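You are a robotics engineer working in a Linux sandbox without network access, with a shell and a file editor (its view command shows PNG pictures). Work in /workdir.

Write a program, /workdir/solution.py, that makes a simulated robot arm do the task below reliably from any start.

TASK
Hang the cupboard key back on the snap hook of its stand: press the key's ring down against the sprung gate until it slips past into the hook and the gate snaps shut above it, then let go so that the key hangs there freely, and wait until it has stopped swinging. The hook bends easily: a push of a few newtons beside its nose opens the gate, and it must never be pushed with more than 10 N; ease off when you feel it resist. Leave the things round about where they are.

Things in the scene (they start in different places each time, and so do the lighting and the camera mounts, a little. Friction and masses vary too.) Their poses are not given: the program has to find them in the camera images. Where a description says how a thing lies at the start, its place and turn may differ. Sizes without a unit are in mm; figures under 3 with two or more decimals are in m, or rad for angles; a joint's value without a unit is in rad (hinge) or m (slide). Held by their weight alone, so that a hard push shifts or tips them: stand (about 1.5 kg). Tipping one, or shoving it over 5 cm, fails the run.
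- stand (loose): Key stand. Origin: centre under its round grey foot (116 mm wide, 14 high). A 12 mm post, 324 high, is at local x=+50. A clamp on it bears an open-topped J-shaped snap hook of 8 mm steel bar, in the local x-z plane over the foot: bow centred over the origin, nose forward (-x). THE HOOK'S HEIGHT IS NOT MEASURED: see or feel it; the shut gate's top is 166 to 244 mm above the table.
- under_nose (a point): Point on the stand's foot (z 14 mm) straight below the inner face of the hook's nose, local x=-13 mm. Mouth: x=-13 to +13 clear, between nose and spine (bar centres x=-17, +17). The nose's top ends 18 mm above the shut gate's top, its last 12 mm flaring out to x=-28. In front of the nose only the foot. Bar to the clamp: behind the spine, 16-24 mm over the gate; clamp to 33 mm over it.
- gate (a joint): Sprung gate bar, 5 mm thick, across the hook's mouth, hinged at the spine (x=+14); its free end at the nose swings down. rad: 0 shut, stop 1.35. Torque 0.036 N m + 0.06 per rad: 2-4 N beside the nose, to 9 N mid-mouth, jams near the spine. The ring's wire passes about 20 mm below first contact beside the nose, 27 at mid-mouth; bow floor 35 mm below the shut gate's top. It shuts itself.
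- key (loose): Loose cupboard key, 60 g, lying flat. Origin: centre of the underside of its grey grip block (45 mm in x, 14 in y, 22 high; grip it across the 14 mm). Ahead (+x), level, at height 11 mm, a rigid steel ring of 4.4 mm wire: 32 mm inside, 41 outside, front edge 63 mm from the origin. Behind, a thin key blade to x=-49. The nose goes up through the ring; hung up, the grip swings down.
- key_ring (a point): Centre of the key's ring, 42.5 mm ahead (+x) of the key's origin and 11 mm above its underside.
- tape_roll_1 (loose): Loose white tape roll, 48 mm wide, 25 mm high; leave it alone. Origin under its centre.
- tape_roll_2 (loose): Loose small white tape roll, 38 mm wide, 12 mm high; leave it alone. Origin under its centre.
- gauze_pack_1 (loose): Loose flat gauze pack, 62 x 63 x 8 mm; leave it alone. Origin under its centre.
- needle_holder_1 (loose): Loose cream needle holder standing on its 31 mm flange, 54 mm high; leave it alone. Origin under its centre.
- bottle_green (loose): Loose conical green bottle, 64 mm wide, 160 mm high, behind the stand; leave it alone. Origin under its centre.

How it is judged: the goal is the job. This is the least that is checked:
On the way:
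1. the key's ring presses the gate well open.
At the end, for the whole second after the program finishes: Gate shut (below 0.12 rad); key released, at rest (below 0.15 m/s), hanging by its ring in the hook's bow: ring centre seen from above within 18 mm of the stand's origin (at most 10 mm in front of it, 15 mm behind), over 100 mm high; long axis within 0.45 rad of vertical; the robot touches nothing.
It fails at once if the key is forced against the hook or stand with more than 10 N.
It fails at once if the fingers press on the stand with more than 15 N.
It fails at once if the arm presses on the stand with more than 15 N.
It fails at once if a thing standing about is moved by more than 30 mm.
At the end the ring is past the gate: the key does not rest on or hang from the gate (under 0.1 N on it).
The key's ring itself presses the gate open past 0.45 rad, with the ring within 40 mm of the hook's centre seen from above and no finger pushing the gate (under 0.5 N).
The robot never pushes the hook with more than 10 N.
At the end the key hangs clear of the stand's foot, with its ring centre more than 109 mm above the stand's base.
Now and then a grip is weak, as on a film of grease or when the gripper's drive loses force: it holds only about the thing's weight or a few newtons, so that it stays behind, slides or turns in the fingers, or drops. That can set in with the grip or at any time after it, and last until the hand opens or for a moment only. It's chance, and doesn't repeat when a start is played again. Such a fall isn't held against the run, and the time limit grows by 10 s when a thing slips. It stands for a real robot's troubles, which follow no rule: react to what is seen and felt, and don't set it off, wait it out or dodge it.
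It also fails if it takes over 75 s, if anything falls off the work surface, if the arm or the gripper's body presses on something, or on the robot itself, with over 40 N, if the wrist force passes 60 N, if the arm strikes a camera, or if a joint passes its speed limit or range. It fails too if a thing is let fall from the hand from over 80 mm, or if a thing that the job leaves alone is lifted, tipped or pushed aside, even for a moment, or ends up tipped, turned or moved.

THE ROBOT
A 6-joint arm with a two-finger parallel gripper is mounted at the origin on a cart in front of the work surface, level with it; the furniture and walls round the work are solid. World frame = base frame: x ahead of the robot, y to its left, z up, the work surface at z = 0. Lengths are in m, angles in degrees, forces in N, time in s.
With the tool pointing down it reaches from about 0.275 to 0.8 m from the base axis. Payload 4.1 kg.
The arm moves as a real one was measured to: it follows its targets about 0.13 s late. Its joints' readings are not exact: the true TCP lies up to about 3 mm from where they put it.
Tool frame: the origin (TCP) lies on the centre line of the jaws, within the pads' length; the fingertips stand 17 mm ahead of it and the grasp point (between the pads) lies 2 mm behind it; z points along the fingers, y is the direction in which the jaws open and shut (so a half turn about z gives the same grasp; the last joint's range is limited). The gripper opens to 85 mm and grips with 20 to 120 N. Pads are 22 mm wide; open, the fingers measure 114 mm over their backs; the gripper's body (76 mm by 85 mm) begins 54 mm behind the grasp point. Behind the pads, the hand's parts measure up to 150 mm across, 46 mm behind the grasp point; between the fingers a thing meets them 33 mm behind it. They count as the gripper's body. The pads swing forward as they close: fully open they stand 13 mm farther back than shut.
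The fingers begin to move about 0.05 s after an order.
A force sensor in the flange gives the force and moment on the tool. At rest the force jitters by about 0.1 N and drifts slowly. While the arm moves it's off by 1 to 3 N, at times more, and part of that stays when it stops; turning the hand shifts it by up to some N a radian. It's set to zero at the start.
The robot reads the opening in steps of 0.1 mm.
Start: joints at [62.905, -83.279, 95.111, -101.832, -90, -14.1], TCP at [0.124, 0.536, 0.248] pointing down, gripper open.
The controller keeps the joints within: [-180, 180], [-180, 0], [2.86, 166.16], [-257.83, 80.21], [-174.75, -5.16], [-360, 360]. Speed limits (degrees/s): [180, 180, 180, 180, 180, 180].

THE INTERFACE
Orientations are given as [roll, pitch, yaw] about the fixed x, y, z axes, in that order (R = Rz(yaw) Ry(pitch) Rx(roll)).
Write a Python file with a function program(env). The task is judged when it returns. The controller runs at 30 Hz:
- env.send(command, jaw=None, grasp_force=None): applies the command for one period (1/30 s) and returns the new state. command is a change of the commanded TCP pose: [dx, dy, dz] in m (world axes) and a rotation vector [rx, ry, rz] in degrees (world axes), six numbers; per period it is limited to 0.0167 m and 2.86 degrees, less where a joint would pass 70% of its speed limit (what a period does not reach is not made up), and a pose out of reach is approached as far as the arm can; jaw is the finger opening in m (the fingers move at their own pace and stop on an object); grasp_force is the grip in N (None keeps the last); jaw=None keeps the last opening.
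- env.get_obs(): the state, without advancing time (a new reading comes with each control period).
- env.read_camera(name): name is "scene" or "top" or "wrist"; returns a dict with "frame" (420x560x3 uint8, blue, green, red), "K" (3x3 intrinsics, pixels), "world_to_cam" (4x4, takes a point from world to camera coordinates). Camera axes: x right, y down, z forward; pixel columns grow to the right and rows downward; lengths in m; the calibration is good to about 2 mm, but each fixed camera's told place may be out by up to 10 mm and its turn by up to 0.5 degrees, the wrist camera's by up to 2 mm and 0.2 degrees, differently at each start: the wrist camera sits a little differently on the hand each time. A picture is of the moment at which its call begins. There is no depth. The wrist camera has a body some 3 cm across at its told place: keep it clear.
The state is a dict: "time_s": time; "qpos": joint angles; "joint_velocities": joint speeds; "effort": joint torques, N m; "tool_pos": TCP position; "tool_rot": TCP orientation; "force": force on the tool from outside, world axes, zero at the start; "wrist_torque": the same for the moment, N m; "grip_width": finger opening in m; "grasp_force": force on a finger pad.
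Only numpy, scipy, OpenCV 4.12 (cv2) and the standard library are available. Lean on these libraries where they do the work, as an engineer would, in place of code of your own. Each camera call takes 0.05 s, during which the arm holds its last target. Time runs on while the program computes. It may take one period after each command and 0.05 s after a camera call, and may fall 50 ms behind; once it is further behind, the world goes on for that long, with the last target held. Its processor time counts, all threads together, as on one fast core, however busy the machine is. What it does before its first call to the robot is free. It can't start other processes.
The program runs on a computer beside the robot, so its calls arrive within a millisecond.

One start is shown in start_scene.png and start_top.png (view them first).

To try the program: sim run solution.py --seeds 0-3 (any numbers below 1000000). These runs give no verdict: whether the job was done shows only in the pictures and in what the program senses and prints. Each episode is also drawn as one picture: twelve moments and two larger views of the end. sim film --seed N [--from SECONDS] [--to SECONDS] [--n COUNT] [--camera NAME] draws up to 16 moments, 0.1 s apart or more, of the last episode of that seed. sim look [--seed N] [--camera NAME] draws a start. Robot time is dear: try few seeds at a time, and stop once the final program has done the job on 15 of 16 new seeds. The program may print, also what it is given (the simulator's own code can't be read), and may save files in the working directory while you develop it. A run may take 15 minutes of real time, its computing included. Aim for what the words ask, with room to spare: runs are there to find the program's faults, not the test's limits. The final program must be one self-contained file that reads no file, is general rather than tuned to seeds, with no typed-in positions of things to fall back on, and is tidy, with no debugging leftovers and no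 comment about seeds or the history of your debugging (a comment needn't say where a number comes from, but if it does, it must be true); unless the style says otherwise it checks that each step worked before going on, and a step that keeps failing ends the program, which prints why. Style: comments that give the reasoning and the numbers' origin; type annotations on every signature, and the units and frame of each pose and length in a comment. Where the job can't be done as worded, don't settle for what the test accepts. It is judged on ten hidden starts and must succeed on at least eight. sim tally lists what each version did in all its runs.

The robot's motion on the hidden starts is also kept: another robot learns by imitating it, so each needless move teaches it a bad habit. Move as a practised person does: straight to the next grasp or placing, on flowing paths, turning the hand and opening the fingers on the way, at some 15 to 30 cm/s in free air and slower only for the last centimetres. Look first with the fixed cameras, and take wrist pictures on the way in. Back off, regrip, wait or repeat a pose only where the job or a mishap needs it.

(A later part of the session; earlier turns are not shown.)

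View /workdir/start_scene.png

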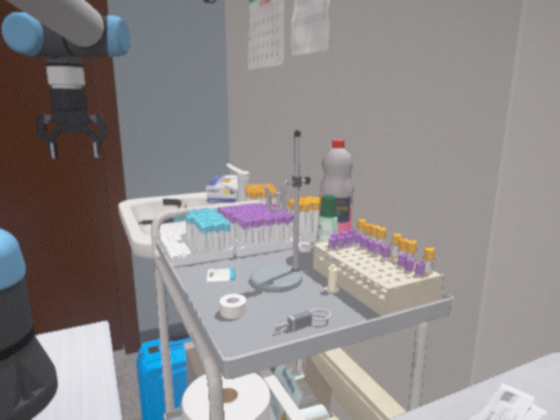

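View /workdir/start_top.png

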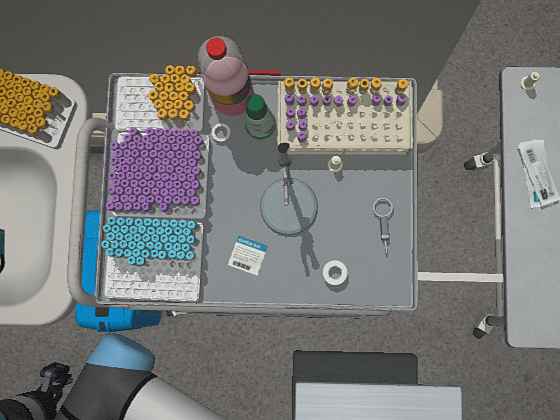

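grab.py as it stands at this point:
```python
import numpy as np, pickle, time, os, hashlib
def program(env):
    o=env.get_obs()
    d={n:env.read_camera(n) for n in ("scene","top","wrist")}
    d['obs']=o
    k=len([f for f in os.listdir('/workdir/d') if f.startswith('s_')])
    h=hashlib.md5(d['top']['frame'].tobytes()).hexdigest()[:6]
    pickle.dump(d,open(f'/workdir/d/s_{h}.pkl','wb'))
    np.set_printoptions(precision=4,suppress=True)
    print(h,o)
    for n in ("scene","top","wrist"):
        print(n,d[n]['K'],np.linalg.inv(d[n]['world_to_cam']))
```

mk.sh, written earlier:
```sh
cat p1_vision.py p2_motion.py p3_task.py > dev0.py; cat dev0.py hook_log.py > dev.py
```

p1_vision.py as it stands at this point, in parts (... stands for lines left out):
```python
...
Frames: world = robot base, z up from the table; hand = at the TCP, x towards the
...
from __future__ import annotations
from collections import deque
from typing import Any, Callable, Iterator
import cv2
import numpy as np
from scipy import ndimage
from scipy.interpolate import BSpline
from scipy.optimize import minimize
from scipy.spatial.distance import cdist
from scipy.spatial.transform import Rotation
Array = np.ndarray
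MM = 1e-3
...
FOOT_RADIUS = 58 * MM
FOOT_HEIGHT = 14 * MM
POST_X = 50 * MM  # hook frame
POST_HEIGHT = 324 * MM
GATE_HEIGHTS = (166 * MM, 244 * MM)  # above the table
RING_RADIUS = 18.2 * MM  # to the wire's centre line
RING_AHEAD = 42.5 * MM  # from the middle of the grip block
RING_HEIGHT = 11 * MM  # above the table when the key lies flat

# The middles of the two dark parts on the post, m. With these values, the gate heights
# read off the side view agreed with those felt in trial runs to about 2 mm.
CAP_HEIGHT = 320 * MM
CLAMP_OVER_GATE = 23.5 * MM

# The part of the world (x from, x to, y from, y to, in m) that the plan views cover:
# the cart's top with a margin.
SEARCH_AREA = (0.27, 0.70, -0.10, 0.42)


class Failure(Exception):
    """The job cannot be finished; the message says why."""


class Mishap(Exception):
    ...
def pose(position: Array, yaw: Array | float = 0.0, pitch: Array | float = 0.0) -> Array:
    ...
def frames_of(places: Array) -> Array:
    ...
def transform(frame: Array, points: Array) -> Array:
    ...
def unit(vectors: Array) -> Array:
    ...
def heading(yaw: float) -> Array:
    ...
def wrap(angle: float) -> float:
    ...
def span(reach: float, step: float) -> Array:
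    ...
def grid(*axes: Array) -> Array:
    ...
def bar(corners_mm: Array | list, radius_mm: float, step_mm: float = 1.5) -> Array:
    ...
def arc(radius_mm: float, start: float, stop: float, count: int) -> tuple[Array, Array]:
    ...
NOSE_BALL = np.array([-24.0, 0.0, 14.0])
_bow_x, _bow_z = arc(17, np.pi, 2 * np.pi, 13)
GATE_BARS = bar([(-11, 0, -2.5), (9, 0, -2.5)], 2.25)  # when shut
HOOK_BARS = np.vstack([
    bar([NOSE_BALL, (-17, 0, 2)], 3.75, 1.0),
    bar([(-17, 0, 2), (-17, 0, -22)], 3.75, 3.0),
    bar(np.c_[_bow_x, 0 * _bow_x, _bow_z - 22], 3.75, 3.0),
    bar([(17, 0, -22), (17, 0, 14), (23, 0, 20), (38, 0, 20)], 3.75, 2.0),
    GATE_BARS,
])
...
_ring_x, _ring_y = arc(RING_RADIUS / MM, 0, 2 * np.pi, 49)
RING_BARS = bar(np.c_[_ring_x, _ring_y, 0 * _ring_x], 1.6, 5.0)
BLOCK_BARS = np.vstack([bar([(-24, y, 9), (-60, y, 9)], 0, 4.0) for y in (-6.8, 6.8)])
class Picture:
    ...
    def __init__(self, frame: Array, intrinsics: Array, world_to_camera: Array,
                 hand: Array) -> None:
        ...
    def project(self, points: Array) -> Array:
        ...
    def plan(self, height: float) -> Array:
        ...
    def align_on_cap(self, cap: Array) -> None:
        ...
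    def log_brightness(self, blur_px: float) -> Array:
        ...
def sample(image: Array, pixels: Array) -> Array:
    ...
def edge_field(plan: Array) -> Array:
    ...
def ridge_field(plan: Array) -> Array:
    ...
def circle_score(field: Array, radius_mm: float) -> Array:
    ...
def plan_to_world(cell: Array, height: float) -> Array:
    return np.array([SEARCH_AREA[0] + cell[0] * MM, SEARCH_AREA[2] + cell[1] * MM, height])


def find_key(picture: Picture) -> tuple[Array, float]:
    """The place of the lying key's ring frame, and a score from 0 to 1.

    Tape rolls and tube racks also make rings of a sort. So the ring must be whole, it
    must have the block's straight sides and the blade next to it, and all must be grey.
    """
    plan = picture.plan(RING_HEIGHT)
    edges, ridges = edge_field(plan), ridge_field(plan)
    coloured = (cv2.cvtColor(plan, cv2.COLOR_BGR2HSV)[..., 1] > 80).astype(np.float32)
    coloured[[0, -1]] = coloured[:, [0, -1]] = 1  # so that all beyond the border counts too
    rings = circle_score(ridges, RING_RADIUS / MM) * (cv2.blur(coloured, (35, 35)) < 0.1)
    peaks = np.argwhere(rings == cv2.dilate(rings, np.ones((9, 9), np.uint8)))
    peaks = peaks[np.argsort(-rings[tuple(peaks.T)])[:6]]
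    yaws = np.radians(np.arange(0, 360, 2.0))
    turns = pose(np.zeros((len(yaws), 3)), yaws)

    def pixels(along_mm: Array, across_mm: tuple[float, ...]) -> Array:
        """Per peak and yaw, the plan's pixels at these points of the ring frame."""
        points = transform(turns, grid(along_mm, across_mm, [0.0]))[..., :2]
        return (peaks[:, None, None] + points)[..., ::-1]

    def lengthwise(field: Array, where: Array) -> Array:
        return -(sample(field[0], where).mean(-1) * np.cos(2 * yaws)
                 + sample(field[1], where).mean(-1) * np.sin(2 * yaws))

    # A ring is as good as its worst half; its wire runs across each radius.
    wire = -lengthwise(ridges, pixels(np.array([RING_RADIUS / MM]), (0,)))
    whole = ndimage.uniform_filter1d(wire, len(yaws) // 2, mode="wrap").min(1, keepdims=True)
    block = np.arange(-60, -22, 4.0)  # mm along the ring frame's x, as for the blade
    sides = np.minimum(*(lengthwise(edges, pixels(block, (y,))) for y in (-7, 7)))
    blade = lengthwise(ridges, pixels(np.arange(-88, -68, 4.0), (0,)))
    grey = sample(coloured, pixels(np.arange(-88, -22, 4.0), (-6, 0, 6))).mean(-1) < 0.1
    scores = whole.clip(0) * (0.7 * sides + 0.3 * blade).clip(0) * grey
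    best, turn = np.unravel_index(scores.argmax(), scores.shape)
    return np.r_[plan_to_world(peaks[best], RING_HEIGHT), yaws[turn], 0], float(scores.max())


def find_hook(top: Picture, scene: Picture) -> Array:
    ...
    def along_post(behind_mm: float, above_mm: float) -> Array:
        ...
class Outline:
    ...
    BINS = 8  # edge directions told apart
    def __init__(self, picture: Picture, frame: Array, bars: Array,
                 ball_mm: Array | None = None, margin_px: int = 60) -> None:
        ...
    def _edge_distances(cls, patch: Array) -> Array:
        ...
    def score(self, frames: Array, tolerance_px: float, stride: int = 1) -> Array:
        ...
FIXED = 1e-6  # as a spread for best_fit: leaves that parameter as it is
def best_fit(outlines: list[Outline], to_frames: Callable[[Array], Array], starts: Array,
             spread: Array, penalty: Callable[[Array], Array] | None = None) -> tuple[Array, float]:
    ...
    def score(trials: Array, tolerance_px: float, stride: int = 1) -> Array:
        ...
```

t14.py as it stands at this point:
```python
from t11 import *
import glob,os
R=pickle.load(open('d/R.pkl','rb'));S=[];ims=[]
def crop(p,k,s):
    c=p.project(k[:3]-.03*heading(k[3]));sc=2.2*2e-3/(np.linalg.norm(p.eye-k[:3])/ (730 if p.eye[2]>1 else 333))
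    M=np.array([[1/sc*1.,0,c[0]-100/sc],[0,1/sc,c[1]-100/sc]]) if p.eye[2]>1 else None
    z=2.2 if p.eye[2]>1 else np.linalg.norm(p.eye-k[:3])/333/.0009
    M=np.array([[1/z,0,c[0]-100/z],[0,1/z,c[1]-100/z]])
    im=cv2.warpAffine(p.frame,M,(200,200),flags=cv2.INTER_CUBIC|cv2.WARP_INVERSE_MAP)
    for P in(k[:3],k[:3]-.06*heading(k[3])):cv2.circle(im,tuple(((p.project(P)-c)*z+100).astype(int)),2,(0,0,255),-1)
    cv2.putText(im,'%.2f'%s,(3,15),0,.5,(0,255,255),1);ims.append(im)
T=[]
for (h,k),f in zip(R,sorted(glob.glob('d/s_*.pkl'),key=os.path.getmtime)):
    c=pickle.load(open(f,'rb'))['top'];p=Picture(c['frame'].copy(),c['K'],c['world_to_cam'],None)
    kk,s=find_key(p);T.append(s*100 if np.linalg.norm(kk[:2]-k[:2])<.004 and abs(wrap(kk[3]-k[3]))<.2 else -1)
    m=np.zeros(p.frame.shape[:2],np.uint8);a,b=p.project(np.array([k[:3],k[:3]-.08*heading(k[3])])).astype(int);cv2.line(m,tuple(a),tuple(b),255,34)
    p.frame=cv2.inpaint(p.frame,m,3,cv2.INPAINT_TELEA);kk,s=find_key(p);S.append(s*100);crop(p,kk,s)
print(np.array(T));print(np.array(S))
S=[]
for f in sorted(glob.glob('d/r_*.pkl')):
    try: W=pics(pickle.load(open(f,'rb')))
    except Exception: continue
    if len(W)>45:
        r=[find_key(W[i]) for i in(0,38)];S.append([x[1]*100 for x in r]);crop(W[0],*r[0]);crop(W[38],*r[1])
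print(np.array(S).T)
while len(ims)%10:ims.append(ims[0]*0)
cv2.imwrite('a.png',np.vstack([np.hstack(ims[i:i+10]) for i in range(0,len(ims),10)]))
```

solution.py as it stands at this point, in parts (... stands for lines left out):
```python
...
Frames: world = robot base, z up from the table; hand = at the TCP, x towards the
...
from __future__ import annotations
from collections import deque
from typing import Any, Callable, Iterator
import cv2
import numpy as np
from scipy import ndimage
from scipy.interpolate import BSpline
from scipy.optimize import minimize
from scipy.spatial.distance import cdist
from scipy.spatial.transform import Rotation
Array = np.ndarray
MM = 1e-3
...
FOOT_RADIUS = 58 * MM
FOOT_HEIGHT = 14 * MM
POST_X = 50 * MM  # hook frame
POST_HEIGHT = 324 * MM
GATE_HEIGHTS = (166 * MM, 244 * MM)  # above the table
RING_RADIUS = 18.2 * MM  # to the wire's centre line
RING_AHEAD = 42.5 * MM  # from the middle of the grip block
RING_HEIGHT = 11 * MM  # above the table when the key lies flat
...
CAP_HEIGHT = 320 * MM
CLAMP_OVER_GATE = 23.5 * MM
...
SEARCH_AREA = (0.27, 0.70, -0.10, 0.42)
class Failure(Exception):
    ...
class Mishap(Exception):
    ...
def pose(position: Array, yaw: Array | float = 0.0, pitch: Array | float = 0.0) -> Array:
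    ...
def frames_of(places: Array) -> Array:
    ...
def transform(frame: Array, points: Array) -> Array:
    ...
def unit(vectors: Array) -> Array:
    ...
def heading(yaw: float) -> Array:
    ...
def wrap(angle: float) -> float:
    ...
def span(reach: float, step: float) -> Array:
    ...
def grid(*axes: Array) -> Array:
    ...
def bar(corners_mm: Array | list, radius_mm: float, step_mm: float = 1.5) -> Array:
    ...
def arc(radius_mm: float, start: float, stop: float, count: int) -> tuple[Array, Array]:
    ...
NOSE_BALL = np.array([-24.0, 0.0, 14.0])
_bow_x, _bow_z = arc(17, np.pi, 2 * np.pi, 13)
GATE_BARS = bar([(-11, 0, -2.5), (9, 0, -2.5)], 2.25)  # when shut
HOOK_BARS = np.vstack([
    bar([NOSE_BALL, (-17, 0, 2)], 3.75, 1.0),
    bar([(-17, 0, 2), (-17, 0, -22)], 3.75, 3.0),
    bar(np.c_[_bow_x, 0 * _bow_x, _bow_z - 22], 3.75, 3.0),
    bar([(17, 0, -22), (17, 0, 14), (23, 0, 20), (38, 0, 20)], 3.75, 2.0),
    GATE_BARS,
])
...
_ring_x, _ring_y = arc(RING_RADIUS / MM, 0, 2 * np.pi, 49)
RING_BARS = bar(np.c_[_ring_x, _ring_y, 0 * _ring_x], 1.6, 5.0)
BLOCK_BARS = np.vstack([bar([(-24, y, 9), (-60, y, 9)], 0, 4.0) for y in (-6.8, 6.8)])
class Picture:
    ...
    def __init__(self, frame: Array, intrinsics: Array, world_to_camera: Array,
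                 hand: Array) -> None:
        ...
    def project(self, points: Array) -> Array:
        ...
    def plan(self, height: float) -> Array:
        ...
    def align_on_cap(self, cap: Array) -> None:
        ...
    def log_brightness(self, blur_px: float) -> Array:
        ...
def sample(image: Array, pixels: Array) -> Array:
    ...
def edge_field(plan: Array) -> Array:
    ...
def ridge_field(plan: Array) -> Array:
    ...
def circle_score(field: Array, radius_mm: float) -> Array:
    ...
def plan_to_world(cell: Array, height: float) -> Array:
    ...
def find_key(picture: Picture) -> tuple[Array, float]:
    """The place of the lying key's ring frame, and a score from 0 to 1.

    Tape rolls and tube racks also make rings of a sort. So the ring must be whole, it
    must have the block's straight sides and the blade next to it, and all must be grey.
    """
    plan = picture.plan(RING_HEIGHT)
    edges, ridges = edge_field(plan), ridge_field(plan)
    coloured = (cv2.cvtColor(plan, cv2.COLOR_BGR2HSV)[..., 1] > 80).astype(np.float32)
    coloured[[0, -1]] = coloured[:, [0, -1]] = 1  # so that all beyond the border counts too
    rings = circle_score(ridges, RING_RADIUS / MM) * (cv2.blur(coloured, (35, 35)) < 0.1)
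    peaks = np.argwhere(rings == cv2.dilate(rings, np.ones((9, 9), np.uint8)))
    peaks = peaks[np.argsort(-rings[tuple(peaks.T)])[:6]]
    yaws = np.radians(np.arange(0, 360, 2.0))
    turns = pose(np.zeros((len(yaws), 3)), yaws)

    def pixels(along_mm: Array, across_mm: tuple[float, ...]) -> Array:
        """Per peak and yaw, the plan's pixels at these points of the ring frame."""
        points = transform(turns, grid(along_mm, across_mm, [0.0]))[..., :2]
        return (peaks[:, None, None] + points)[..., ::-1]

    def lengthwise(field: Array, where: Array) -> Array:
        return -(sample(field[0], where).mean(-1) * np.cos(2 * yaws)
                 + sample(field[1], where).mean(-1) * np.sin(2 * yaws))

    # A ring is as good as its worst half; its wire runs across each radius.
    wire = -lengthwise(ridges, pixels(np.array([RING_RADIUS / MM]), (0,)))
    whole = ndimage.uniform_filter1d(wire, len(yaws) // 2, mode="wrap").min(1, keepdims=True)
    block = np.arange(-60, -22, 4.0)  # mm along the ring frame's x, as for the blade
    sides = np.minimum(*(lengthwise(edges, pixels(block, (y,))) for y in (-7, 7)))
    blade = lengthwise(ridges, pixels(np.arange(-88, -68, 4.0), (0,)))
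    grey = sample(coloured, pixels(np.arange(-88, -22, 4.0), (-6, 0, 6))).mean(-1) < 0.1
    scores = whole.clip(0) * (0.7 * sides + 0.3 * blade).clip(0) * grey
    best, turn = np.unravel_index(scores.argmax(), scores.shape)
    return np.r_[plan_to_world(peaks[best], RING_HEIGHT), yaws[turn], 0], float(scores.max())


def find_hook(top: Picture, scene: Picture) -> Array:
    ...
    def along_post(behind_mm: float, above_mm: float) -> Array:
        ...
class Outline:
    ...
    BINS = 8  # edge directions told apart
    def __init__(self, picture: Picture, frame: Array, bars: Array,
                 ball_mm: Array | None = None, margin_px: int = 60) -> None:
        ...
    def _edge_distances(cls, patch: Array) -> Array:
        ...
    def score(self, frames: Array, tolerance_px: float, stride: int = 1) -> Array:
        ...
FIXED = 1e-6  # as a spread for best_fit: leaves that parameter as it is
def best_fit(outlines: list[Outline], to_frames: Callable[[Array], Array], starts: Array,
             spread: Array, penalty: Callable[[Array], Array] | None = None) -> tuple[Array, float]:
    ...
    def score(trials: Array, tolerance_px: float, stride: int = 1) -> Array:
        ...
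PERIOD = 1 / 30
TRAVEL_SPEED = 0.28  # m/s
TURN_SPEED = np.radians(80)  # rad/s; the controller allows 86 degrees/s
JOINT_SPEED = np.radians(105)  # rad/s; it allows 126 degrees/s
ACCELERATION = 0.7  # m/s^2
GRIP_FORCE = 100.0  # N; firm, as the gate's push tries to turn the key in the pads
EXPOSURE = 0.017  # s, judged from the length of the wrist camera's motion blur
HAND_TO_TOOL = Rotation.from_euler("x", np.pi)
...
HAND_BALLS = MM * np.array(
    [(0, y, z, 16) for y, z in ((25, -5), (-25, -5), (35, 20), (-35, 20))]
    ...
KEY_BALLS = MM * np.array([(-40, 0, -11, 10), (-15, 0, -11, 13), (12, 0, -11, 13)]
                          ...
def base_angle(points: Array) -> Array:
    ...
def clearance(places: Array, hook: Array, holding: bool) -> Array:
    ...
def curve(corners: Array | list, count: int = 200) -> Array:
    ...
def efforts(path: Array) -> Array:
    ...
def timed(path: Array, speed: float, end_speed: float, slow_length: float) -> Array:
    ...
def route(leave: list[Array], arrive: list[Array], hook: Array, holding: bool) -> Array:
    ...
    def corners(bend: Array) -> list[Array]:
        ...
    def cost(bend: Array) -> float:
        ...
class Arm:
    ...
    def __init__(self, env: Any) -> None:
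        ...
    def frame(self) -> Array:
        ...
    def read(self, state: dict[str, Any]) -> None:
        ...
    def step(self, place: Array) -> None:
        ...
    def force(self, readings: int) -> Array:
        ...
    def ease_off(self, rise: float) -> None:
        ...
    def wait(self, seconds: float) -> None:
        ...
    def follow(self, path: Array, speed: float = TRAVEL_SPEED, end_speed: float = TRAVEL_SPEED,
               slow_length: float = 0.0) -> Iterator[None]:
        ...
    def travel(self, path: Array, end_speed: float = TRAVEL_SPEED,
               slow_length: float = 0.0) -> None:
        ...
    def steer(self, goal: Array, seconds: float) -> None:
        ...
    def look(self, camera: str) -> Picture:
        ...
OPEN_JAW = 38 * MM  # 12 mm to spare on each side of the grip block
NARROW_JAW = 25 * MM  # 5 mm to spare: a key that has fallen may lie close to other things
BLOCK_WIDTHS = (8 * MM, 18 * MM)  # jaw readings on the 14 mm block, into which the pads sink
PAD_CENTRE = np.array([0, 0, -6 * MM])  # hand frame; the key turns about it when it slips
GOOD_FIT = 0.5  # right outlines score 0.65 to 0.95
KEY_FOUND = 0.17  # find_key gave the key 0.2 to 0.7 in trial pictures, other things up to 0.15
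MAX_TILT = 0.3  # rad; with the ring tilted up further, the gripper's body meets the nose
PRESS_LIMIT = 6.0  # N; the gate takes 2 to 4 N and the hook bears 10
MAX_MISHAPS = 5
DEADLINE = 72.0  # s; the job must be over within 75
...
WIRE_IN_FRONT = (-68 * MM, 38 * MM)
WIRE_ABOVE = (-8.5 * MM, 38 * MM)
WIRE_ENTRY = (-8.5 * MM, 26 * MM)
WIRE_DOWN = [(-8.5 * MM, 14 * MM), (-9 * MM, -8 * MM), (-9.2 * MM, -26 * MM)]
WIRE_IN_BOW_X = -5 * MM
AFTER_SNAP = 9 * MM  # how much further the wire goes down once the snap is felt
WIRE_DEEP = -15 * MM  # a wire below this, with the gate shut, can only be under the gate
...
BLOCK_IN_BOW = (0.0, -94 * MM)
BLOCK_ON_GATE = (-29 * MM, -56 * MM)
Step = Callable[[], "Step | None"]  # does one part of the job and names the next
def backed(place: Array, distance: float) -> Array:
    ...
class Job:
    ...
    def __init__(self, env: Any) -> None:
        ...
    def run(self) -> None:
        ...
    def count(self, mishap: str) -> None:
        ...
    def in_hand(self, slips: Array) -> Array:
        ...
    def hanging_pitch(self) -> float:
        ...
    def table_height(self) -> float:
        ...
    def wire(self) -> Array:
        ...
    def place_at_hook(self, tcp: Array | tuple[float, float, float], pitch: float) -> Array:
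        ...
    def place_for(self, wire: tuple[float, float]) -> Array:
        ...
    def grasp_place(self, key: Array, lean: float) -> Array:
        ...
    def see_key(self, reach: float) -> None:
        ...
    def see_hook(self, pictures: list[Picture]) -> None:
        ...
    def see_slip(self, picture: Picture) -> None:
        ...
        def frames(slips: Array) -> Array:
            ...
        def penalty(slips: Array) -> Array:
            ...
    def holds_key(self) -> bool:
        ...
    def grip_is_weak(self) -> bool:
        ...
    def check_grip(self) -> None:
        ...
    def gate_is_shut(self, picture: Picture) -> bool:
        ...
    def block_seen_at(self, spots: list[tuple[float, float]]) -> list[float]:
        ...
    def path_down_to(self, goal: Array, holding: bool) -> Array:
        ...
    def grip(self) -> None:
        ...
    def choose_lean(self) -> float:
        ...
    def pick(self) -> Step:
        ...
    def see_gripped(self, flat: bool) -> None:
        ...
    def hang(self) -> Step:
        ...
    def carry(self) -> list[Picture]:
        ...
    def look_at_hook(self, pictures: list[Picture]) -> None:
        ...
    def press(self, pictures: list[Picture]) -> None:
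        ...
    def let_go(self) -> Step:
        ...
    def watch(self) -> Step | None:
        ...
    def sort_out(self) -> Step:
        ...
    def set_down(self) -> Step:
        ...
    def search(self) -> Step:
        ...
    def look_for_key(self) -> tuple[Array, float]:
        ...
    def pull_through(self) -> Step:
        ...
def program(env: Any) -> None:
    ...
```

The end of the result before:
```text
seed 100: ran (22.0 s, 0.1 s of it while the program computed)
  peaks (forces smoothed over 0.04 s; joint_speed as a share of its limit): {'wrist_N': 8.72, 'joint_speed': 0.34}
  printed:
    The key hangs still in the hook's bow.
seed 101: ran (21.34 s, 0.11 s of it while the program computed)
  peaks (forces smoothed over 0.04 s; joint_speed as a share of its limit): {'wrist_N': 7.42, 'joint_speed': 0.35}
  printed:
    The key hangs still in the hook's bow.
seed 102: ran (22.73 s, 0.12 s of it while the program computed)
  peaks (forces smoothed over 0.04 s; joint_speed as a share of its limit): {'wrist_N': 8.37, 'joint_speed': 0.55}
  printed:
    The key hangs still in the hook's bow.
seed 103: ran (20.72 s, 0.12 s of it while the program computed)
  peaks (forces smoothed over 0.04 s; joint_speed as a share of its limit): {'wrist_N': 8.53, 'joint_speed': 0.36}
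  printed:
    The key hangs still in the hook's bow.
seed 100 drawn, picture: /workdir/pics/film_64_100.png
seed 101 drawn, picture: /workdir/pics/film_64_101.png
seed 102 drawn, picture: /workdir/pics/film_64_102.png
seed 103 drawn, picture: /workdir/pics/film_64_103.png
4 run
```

```bash
cd /workdir; sim run solution.py --seeds 104-109 | grep -v drawn; sim run solution.py --seeds 110-115 | grep -v drawn
python3 - <<'E'
import glob,cv2,numpy as np
L=[]
for s in range(100,116):
    im=cv2.imread(glob.glob(f'pics/film_*_{s}.png')[0])
    a=im[675:905,220:440];b=cv2.resize(im[470:640,1000:1160],(216,230),interpolation=cv2.INTER_CUBIC)
    t=np.hstack([a,b]);cv2.putText(t,str(s),(3,18),0,.6,(0,255,255),2);L.append(t)
cv2.imwrite('a.png',np.vstack([np.hstack(L[i:i+4]) for i in range(0,16,4)]))
E
```

View /workdir/a.png

```text
seed 104: ran (22.41 s, 0.12 s of it while the program computed)
  peaks (forces smoothed over 0.04 s; joint_speed as a share of its limit): {'wrist_N': 7.43, 'joint_speed': 0.51}
  printed:
    The key hangs still in the hook's bow.
seed 105: ran (25.73 s, 0.12 s of it while the program computed)
  peaks (forces smoothed over 0.04 s; joint_speed as a share of its limit): {'wrist_N': 9.21, 'joint_speed': 0.37}
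  printed:
    At 5.1 s: the grip has gone weak.
    The key hangs still in the hook's bow.
seed 106: stopped at 2.57 s: the arm or the gripper's body pressed on something with over 40 N (gripper body/arm wrist3 on bottle_pink_c0) (2.57 s, 0.12 s of it while the program computed)
  peaks (forces smoothed over 0.04 s; joint_speed as a share of its limit): {'wrist_N': 45.54, 'joint_speed': 0.24}
seed 107: ran (19.89 s, 0.12 s of it while the program computed)
  peaks (forces smoothed over 0.04 s; joint_speed as a share of its limit): {'wrist_N': 8.69, 'joint_speed': 0.28}
  printed:
    The key hangs still in the hook's bow.
seed 108: ran (20.92 s, 0.12 s of it while the program computed)
  peaks (forces smoothed over 0.04 s; joint_speed as a share of its limit): {'wrist_N': 7.74, 'joint_speed': 0.25}
  printed:
    The key hangs still in the hook's bow.
seed 109: ran (20.67 s, 0.12 s of it while the program computed)
  peaks (forces smoothed over 0.04 s; joint_speed as a share of its limit): {'wrist_N': 9.54, 'joint_speed': 0.27}
  printed:
    The key hangs still in the hook's bow.
6 run
seed 110: ran (20.6 s, 0.12 s of it while the program computed)
  peaks (forces smoothed over 0.04 s; joint_speed as a share of its limit): {'wrist_N': 8.19, 'joint_speed': 0.55}
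  printed:
    The key hangs still in the hook's bow.
seed 111: ran (21.69 s, 0.12 s of it while the program computed)
  peaks (forces smoothed over 0.04 s; joint_speed as a share of its limit): {'wrist_N': 8.73, 'joint_speed': 0.34}
  printed:
    The key hangs still in the hook's bow.
seed 112: ran (22.97 s, 0.12 s of it while the program computed)
  peaks (forces smoothed over 0.04 s; joint_speed as a share of its limit): {'wrist_N': 8.74, 'joint_speed': 0.57}
  printed:
    The key hangs still in the hook's bow.
seed 113: ran (22.11 s, 0.12 s of it while the program computed)
  peaks (forces smoothed over 0.04 s; joint_speed as a share of its limit): {'wrist_N': 6.05, 'joint_speed': 0.54}
  printed:
    The key hangs still in the hook's bow.
seed 114: ran (20.43 s, 0.1 s of it while the program computed)
  peaks (forces smoothed over 0.04 s; joint_speed as a share of its limit): {'wrist_N': 9.72, 'joint_speed': 0.27}
  printed:
    The key hangs still in the hook's bow.
seed 115: ran (22.38 s, 0.12 s of it while the program computed)
  peaks (forces smoothed over 0.04 s; joint_speed as a share of its limit): {'wrist_N': 9.42, 'joint_speed': 0.4}
  printed:
    The key hangs still in the hook's bow.
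6 run
```

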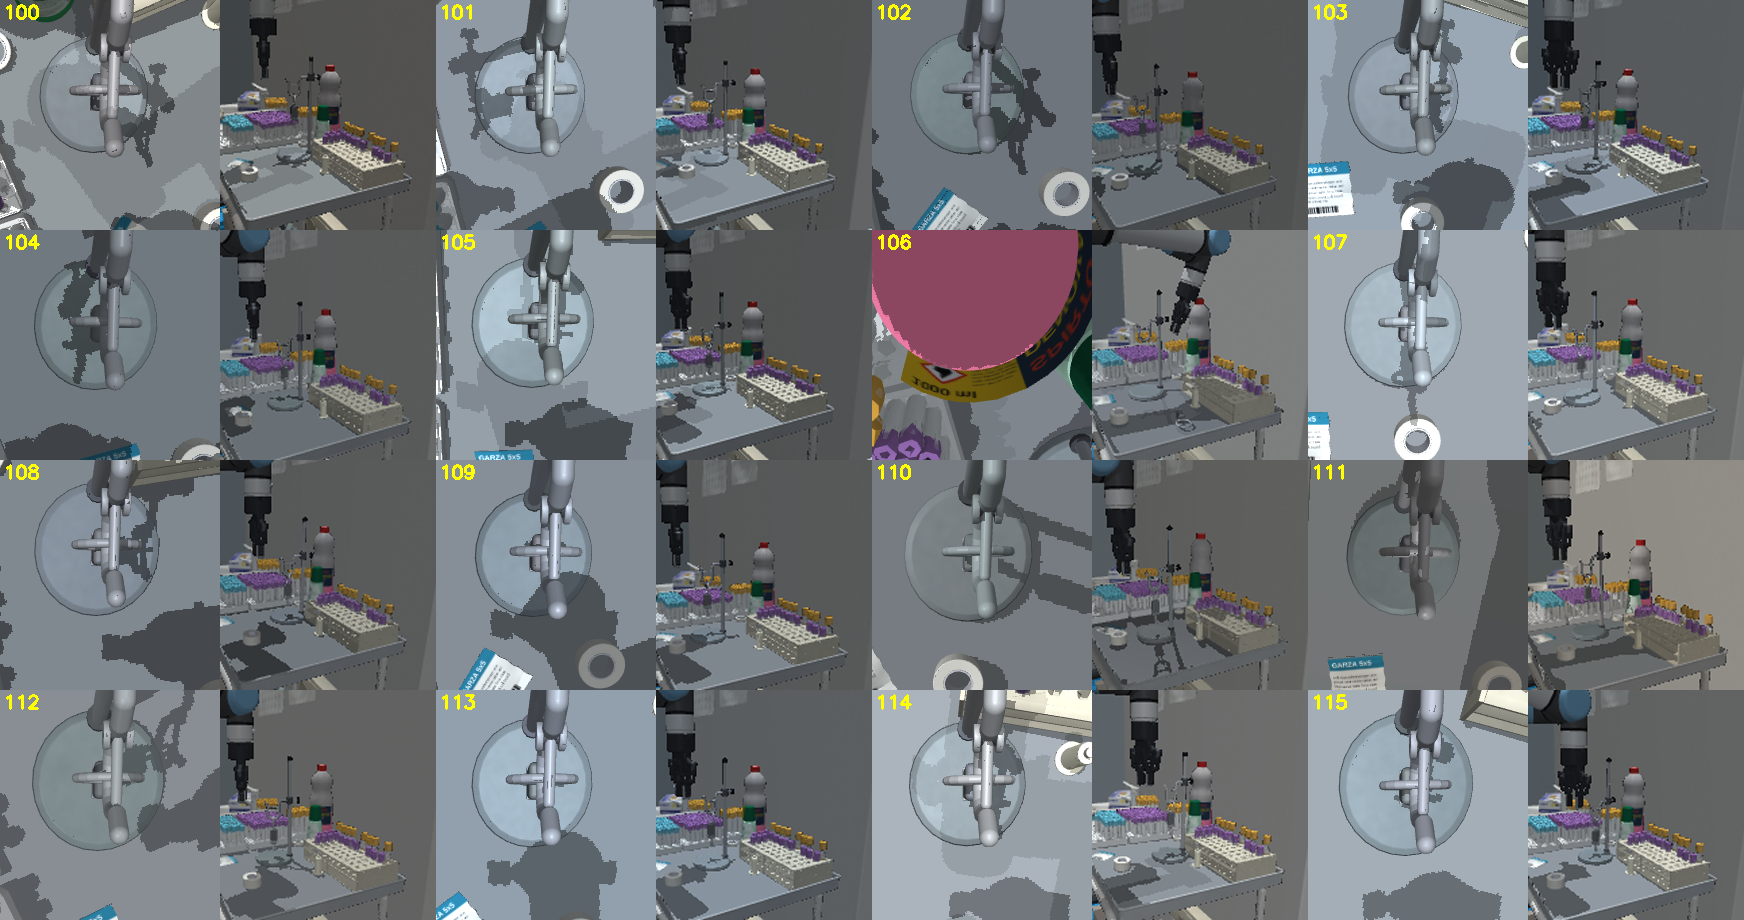

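```bash
cd /workdir; sim run grab.py --seeds 106 | head -4 | cut -c1-60; cat > t15.py <<'E'
from dev0 import *
import pickle,glob,os
np.set_printoptions(precision=3,suppress=True)
f=sorted(glob.glob('d/s_*.pkl'),key=os.path.getmtime)[-1];d=pickle.load(open(f,'rb'));c=d['top'];p=Picture(c['frame'],c['K'],c['world_to_cam'],None)
print(f,find_key(p));pl=p.plan(RING_HEIGHT);r=circle_score(ridge_field(pl),18.2)
cv2.imwrite('a.png',cv2.resize(np.hstack([pl,cv2.cvtColor((r.clip(0)*255).astype('u1'),8)]),None,fx=1.8,fy=1.8))
E
python3 t15.py
```

View /workdir/a.png

```text
seed 106: ran (1.45 s)
  peaks (forces smoothed over 0.04 s; joint_speed as a share
  printed:
    11aba2 {'time_s': 0.0, 'qpos': array([  62.9053,  -83.27
d/s_11aba2.pkl (array([0.638, 0.315, 0.011, 5.934, 0.   ]), 0.17910657250283363)
```

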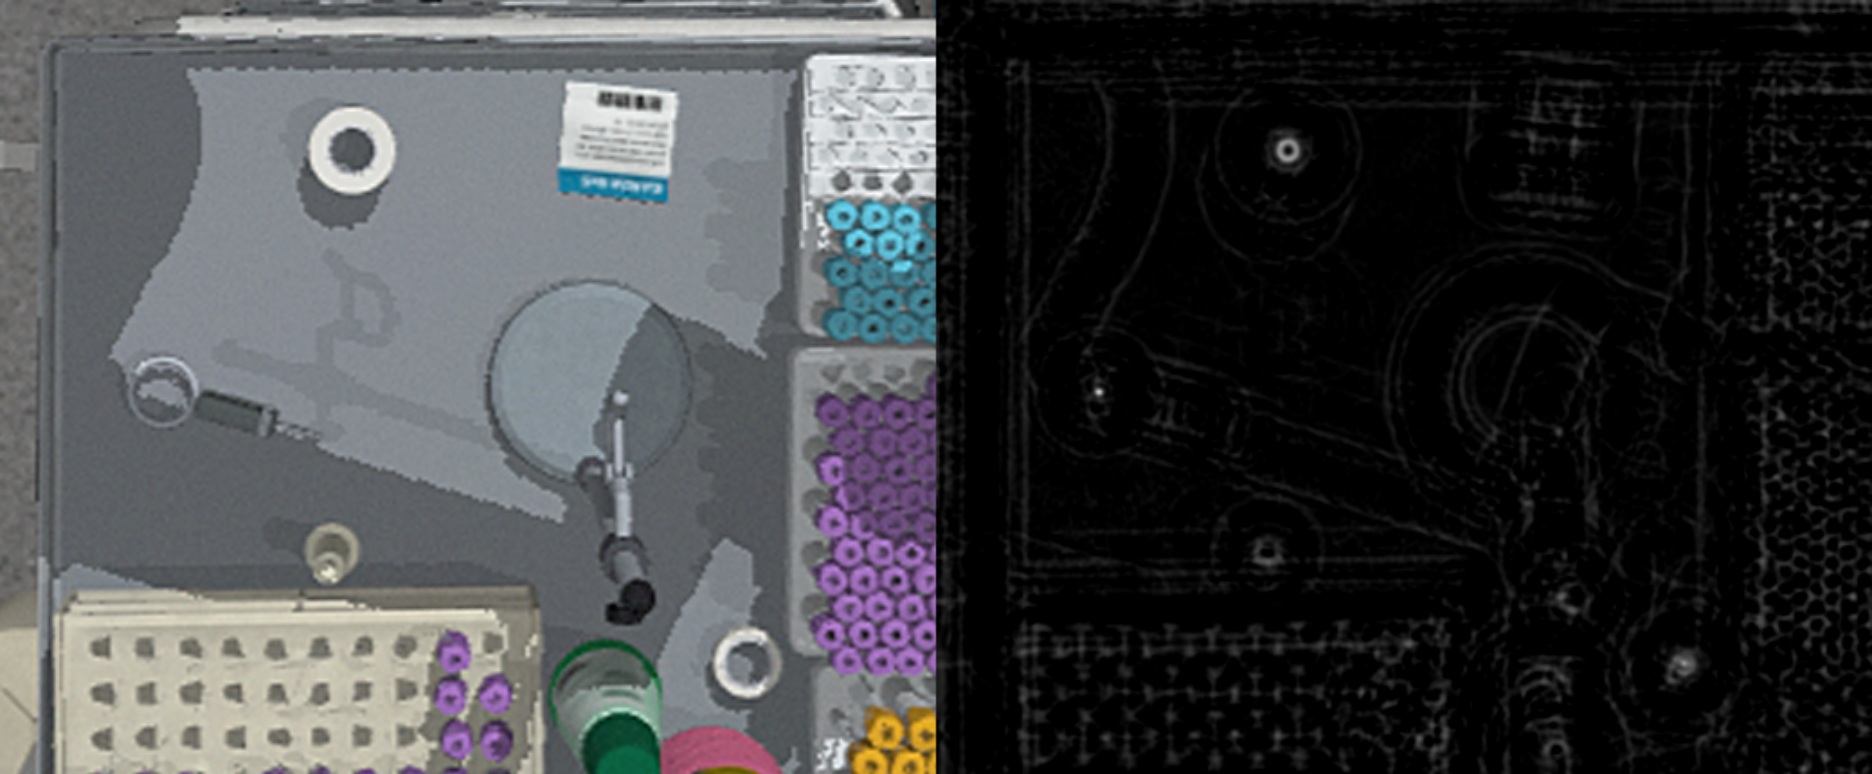

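```bash
cd /workdir; cat >> t15.py <<'E'
import inspect,dev0
src=inspect.getsource(find_key).replace("    best, turn =","    for i,q in enumerate(peaks):\n        raw=(0.7 * sides + 0.3 * blade)[i];j=raw.argmax();print(q,whole[i],np.degrees(yaws[j]),sides[i,j].round(2),blade[i,j].round(2),grey[i,j],scores[i].max().round(2))\n    best, turn =")
g=dict(vars(dev0));exec(src,g);g['find_key'](p)
print(pl[222:232,18+100:18+106])
E
python3 t15.py | head -20
```

```text
d/s_11aba2.pkl (array([0.638, 0.315, 0.011, 5.934, 0.   ]), 0.17910657250283363)
[217  90] [0.843] 248.0 0.29 -0.02 True 0.17
[ 88 194] [0.606] 172.0 0.03 -0.02 True 0.01
[368 415] [0.639] 340.0 0.31 0.22 True 0.18
[ 80 192] [0.6] 62.0 -0.03 0.28 True 0.04
[ 79 198] [0.542] 300.0 -0.03 0.25 True 0.03
[331 347] [-0.052] 92.0 0.1 0.66 True 0.0
[[[88 86 80]
  [81 80 74]
  [75 75 67]
  [68 69 63]
  [65 66 64]
  [60 60 58]]

 [[92 90 84]
  [91 90 83]
  [89 90 81]
  [85 87 78]
  [83 84 77]
  [81 80 75]]
```

```bash
cd /workdir; sim look --seed 200 --camera top; python3 -c "
import cv2,glob,os
f=sorted(glob.glob('pics/*'),key=os.path.getmtime)[-1];print(f,cv2.imread(f).shape)"
python3 - <<'E'
def rep(a,b):
    global s
    assert a in s,a
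    s=s.replace(a,b)
def between(a,b,new):
    global s
    i=s.index(a);j=s.index(b,i);s=s[:i]+new+s[j:]
s=open('p1_vision.py').read()
rep("# the cart's top with a margin.\nSEARCH_AREA = (0.27, 0.70,","# the cart's top with a margin, short of the tall bottles, where the hand must not go.\nSEARCH_AREA = (0.27, 0.62,")
rep('''So the ring must be whole, it
    must have the block's straight sides and the blade next to it, and all must be grey.''','''So the ring must be whole and
    thin, with the block's straight sides and the blade next to it, and all of it grey.''')
between("    block = np.arange(-60","    best, turn",'''    # 15 mm from the centre a tape roll is still white; the key's ring shows the table.
    brightness = plan.max(-1).astype(np.float32)
    hole, wall, outside = (np.median(sample(brightness, pixels(np.array([r]), (0,))), axis=1)
                           for r in (7.0, 15.0, 28.0))
    thin = wall < 1.2 * np.maximum(hole, outside)

    # In mm along the ring frame's x. The block stands higher than the ring, so it is seen
    # up to 2 mm to one side, and a shadow may swallow one of its sides.
    block, blade = np.arange(-60, -22, 4.0), np.arange(-88, -68, 4.0)
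    left, right = (np.max([lengthwise(edges, pixels(block, (side * y,))) for y in (5.5, 7, 8.5)], 0)
                   for side in (-1, 1))
    handle = (0.4 * np.minimum(left, right) + 0.2 * (left + right)
              + 0.2 * lengthwise(ridges, pixels(blade, (0,))))
    grey = sample(coloured, pixels(np.r_[block, blade], (-6, 0, 6))).mean(-1) < 0.1
    scores = whole.clip(0) * thin * handle.clip(0) * grey
''')
rep("[:6]]","[:8]]")
open('p1_vision.py','w').write(s)
E
sh mk.sh; sed -i 's/for (h,k),f in zip(R,/for (h,k),f in zip(R+[(None,np.array([.487,-.01,.011,np.radians(250)]))],/' t14.py; python3 t14.py
```

```text
picture: /workdir/pics/look_1.png
pics/look_1.png (420, 560, 3)
[63.2 71.5 59.1 39.2 64.6 65.6 65.3 61.1 65.3 61.5 78.  70.1 77.2 60.6 59.9 74.3 76.  50.6 68.1 59.2 49.7 62.3 67.1 78.2 77.7 52.2 49.4 61.9 66.5 52.1 49.4]
[ 9.6  3.3  7.3  5.3  5.4  9.1 16.3  9.5  8.1 14.   5.5  8.8 16.9  7.4  5.6  5.3  5.4 12.5  6.6  8.5 12.2  8.9  6.9  4.5 11.3  9.3 12.5  8.4 11.   6.  11.6]
[[69.  71.9 53.8 81.7]
 [ 3.9  2.9  8.4 14.1]]
```

```bash
cd /workdir; mkdir -p L; for s in $(seq 200 259); do f=$(sim look --seed $s --camera top | sed 's/picture: //'); mv $f L/$s.png; done; cat > t16.py <<'E'
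from dev0 import *
import pickle,glob
np.set_printoptions(precision=0,suppress=True,linewidth=170)
c=pickle.load(open('d/s_859b36.pkl','rb'))['top'];T=[];S=[]
for f in sorted(glob.glob('L/*.png')):
    p=Picture(cv2.imread(f),c['K'],c['world_to_cam'],None);k,s=find_key(p)
    rims=circle_score(edge_field(p.plan(.011)),57.5);cen=plan_to_world(np.unravel_index(rims.argmax(),rims.shape),.011)
    yaws=np.radians(np.arange(-180,180));caps=cen+.05*np.c_[np.cos(yaws),np.sin(yaws),0*yaws]+(0,0,.309);cap=caps[sample(p.log_brightness(2.),p.project(caps)).argmin()]
    im=p.frame.copy()
    for P in(cen,cap,k[:3],k[:3]-.06*heading(k[3])):cv2.circle(im,tuple((p.project(P)+.5).astype(int)),2,(0,0,255),-1)
    im=im[110:300,210:410].copy();cv2.putText(im,'%s %.2f'%(f[2:5],s),(2,185),0,.45,(0,255,255));T.append(im)
    m=np.zeros(p.frame.shape[:2],np.uint8);a,b=p.project(np.array([k[:3],k[:3]-.08*heading(k[3])])).astype(int);cv2.line(m,tuple(a),tuple(b),255,34)
    p.frame=cv2.inpaint(p.frame,m,3,cv2.INPAINT_TELEA);S.append((s*100,find_key(p)[1]*100,rims.max()*100,k[0]*1000))
S=np.array(S);print(S.T,S.min(0),S.max(0))
cv2.imwrite('a.png',np.vstack([np.hstack(T[i:i+10]) for i in range(0,60,10)]))
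E
python3 t16.py
```

View /workdir/a.png

```text
[[ 62.  33.  64.  44.  75.  47.  54.  65.  60.  75.  60.  51.  57.  63.  50.  49.  51.  47.  41.  66.  57.  50.  58.  34.  67.  46.  49.  64.  69.  61.  78.  61.  54.
   62.  69.  55.  54.  70.  67.  47.  54.  72.  63.  59.  56.  52.  57.  49.  53.  65.  73.  71.  72.  78.  57.  65.  58.  47.  66.  57.]
 [  7.   9.   7.   5.   8.   6.   7.  13.  10.  21.   4.   9.   6.   5.   6.  14.   6.  10.   9.   4.   8.   8.   6.  10.  11.   7.   6.   9.   8.   6.   6.  10.   6.
    8.   3.  10.   9.   9.   7.   4.   4.   7.  10.  12.   8.   6.   9.   8.   9.   3.   7.   7.  13.  10.   4.   3.  10.   8.   8.   5.]
 [ 69.  69.  70.  66.  67.  51.  58.  59.  73.  62.  74.  54.  62.  66.  75.  68.  56.  64.  68.  72.  74.  75.  74.  49.  73.  74.  75.  67.  67.  61.  65.  64.  75.
   60.  41.  67.  73.  63.  54.  75.  63.  70.  78.  72.  77.  66.  77.  58.  59.  63.  70.  65.  65.  65.  61.  67.  57.  51.  53.  80.]
 [480. 488. 419. 495. 480. 444. 480. 480. 464. 403. 439. 510. 481. 498. 495. 581. 472. 503. 478. 461. 525. 537. 421. 491. 434. 469. 519. 469. 524. 467. 452. 442. 499.
  543. 503. 490. 462. 470. 463. 423. 505. 445. 537. 455. 523. 518. 416. 497. 447. 541. 451. 471. 515. 480. 510. 500. 483. 524. 441. 423.]] [ 33.   3.  41. 403.] [ 78.  21.  80. 581.]
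```

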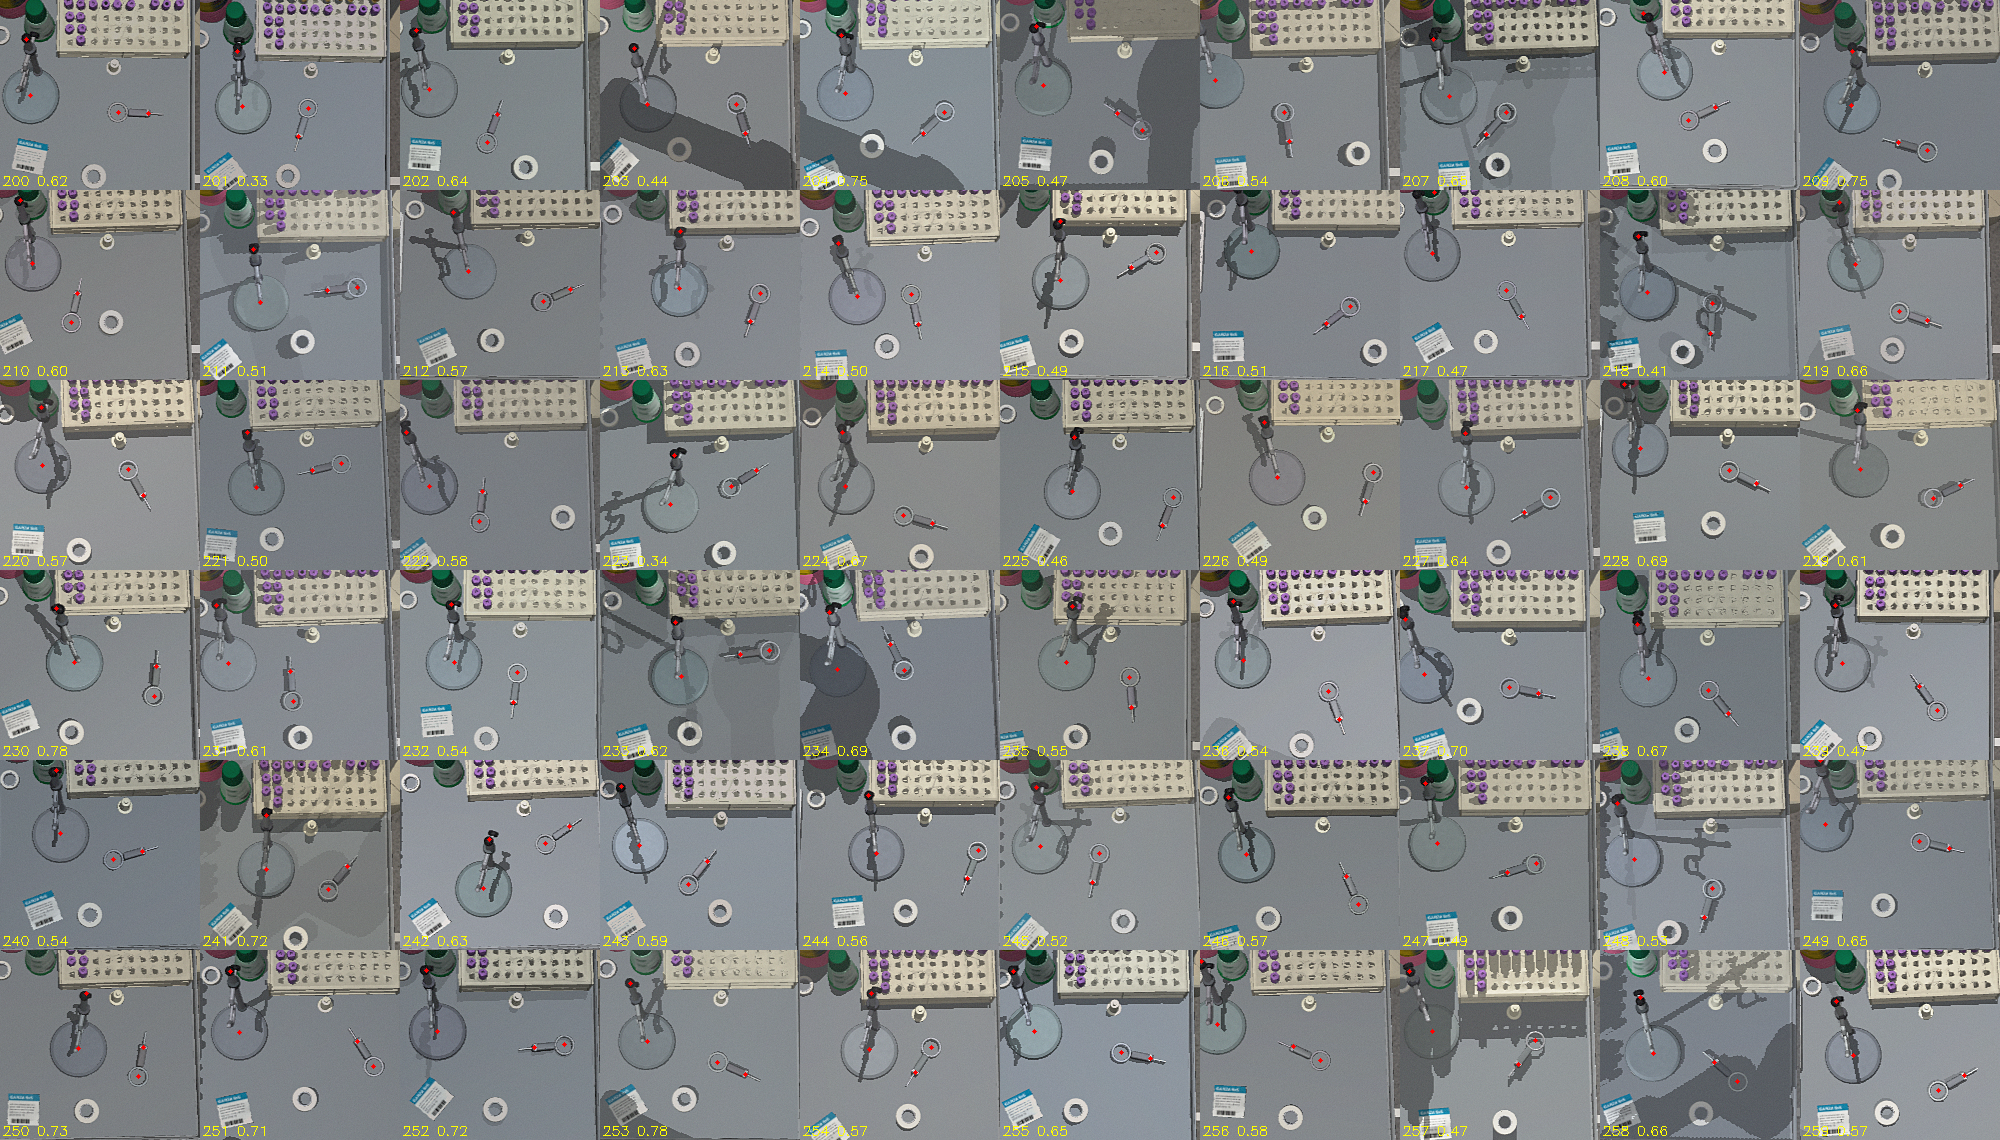

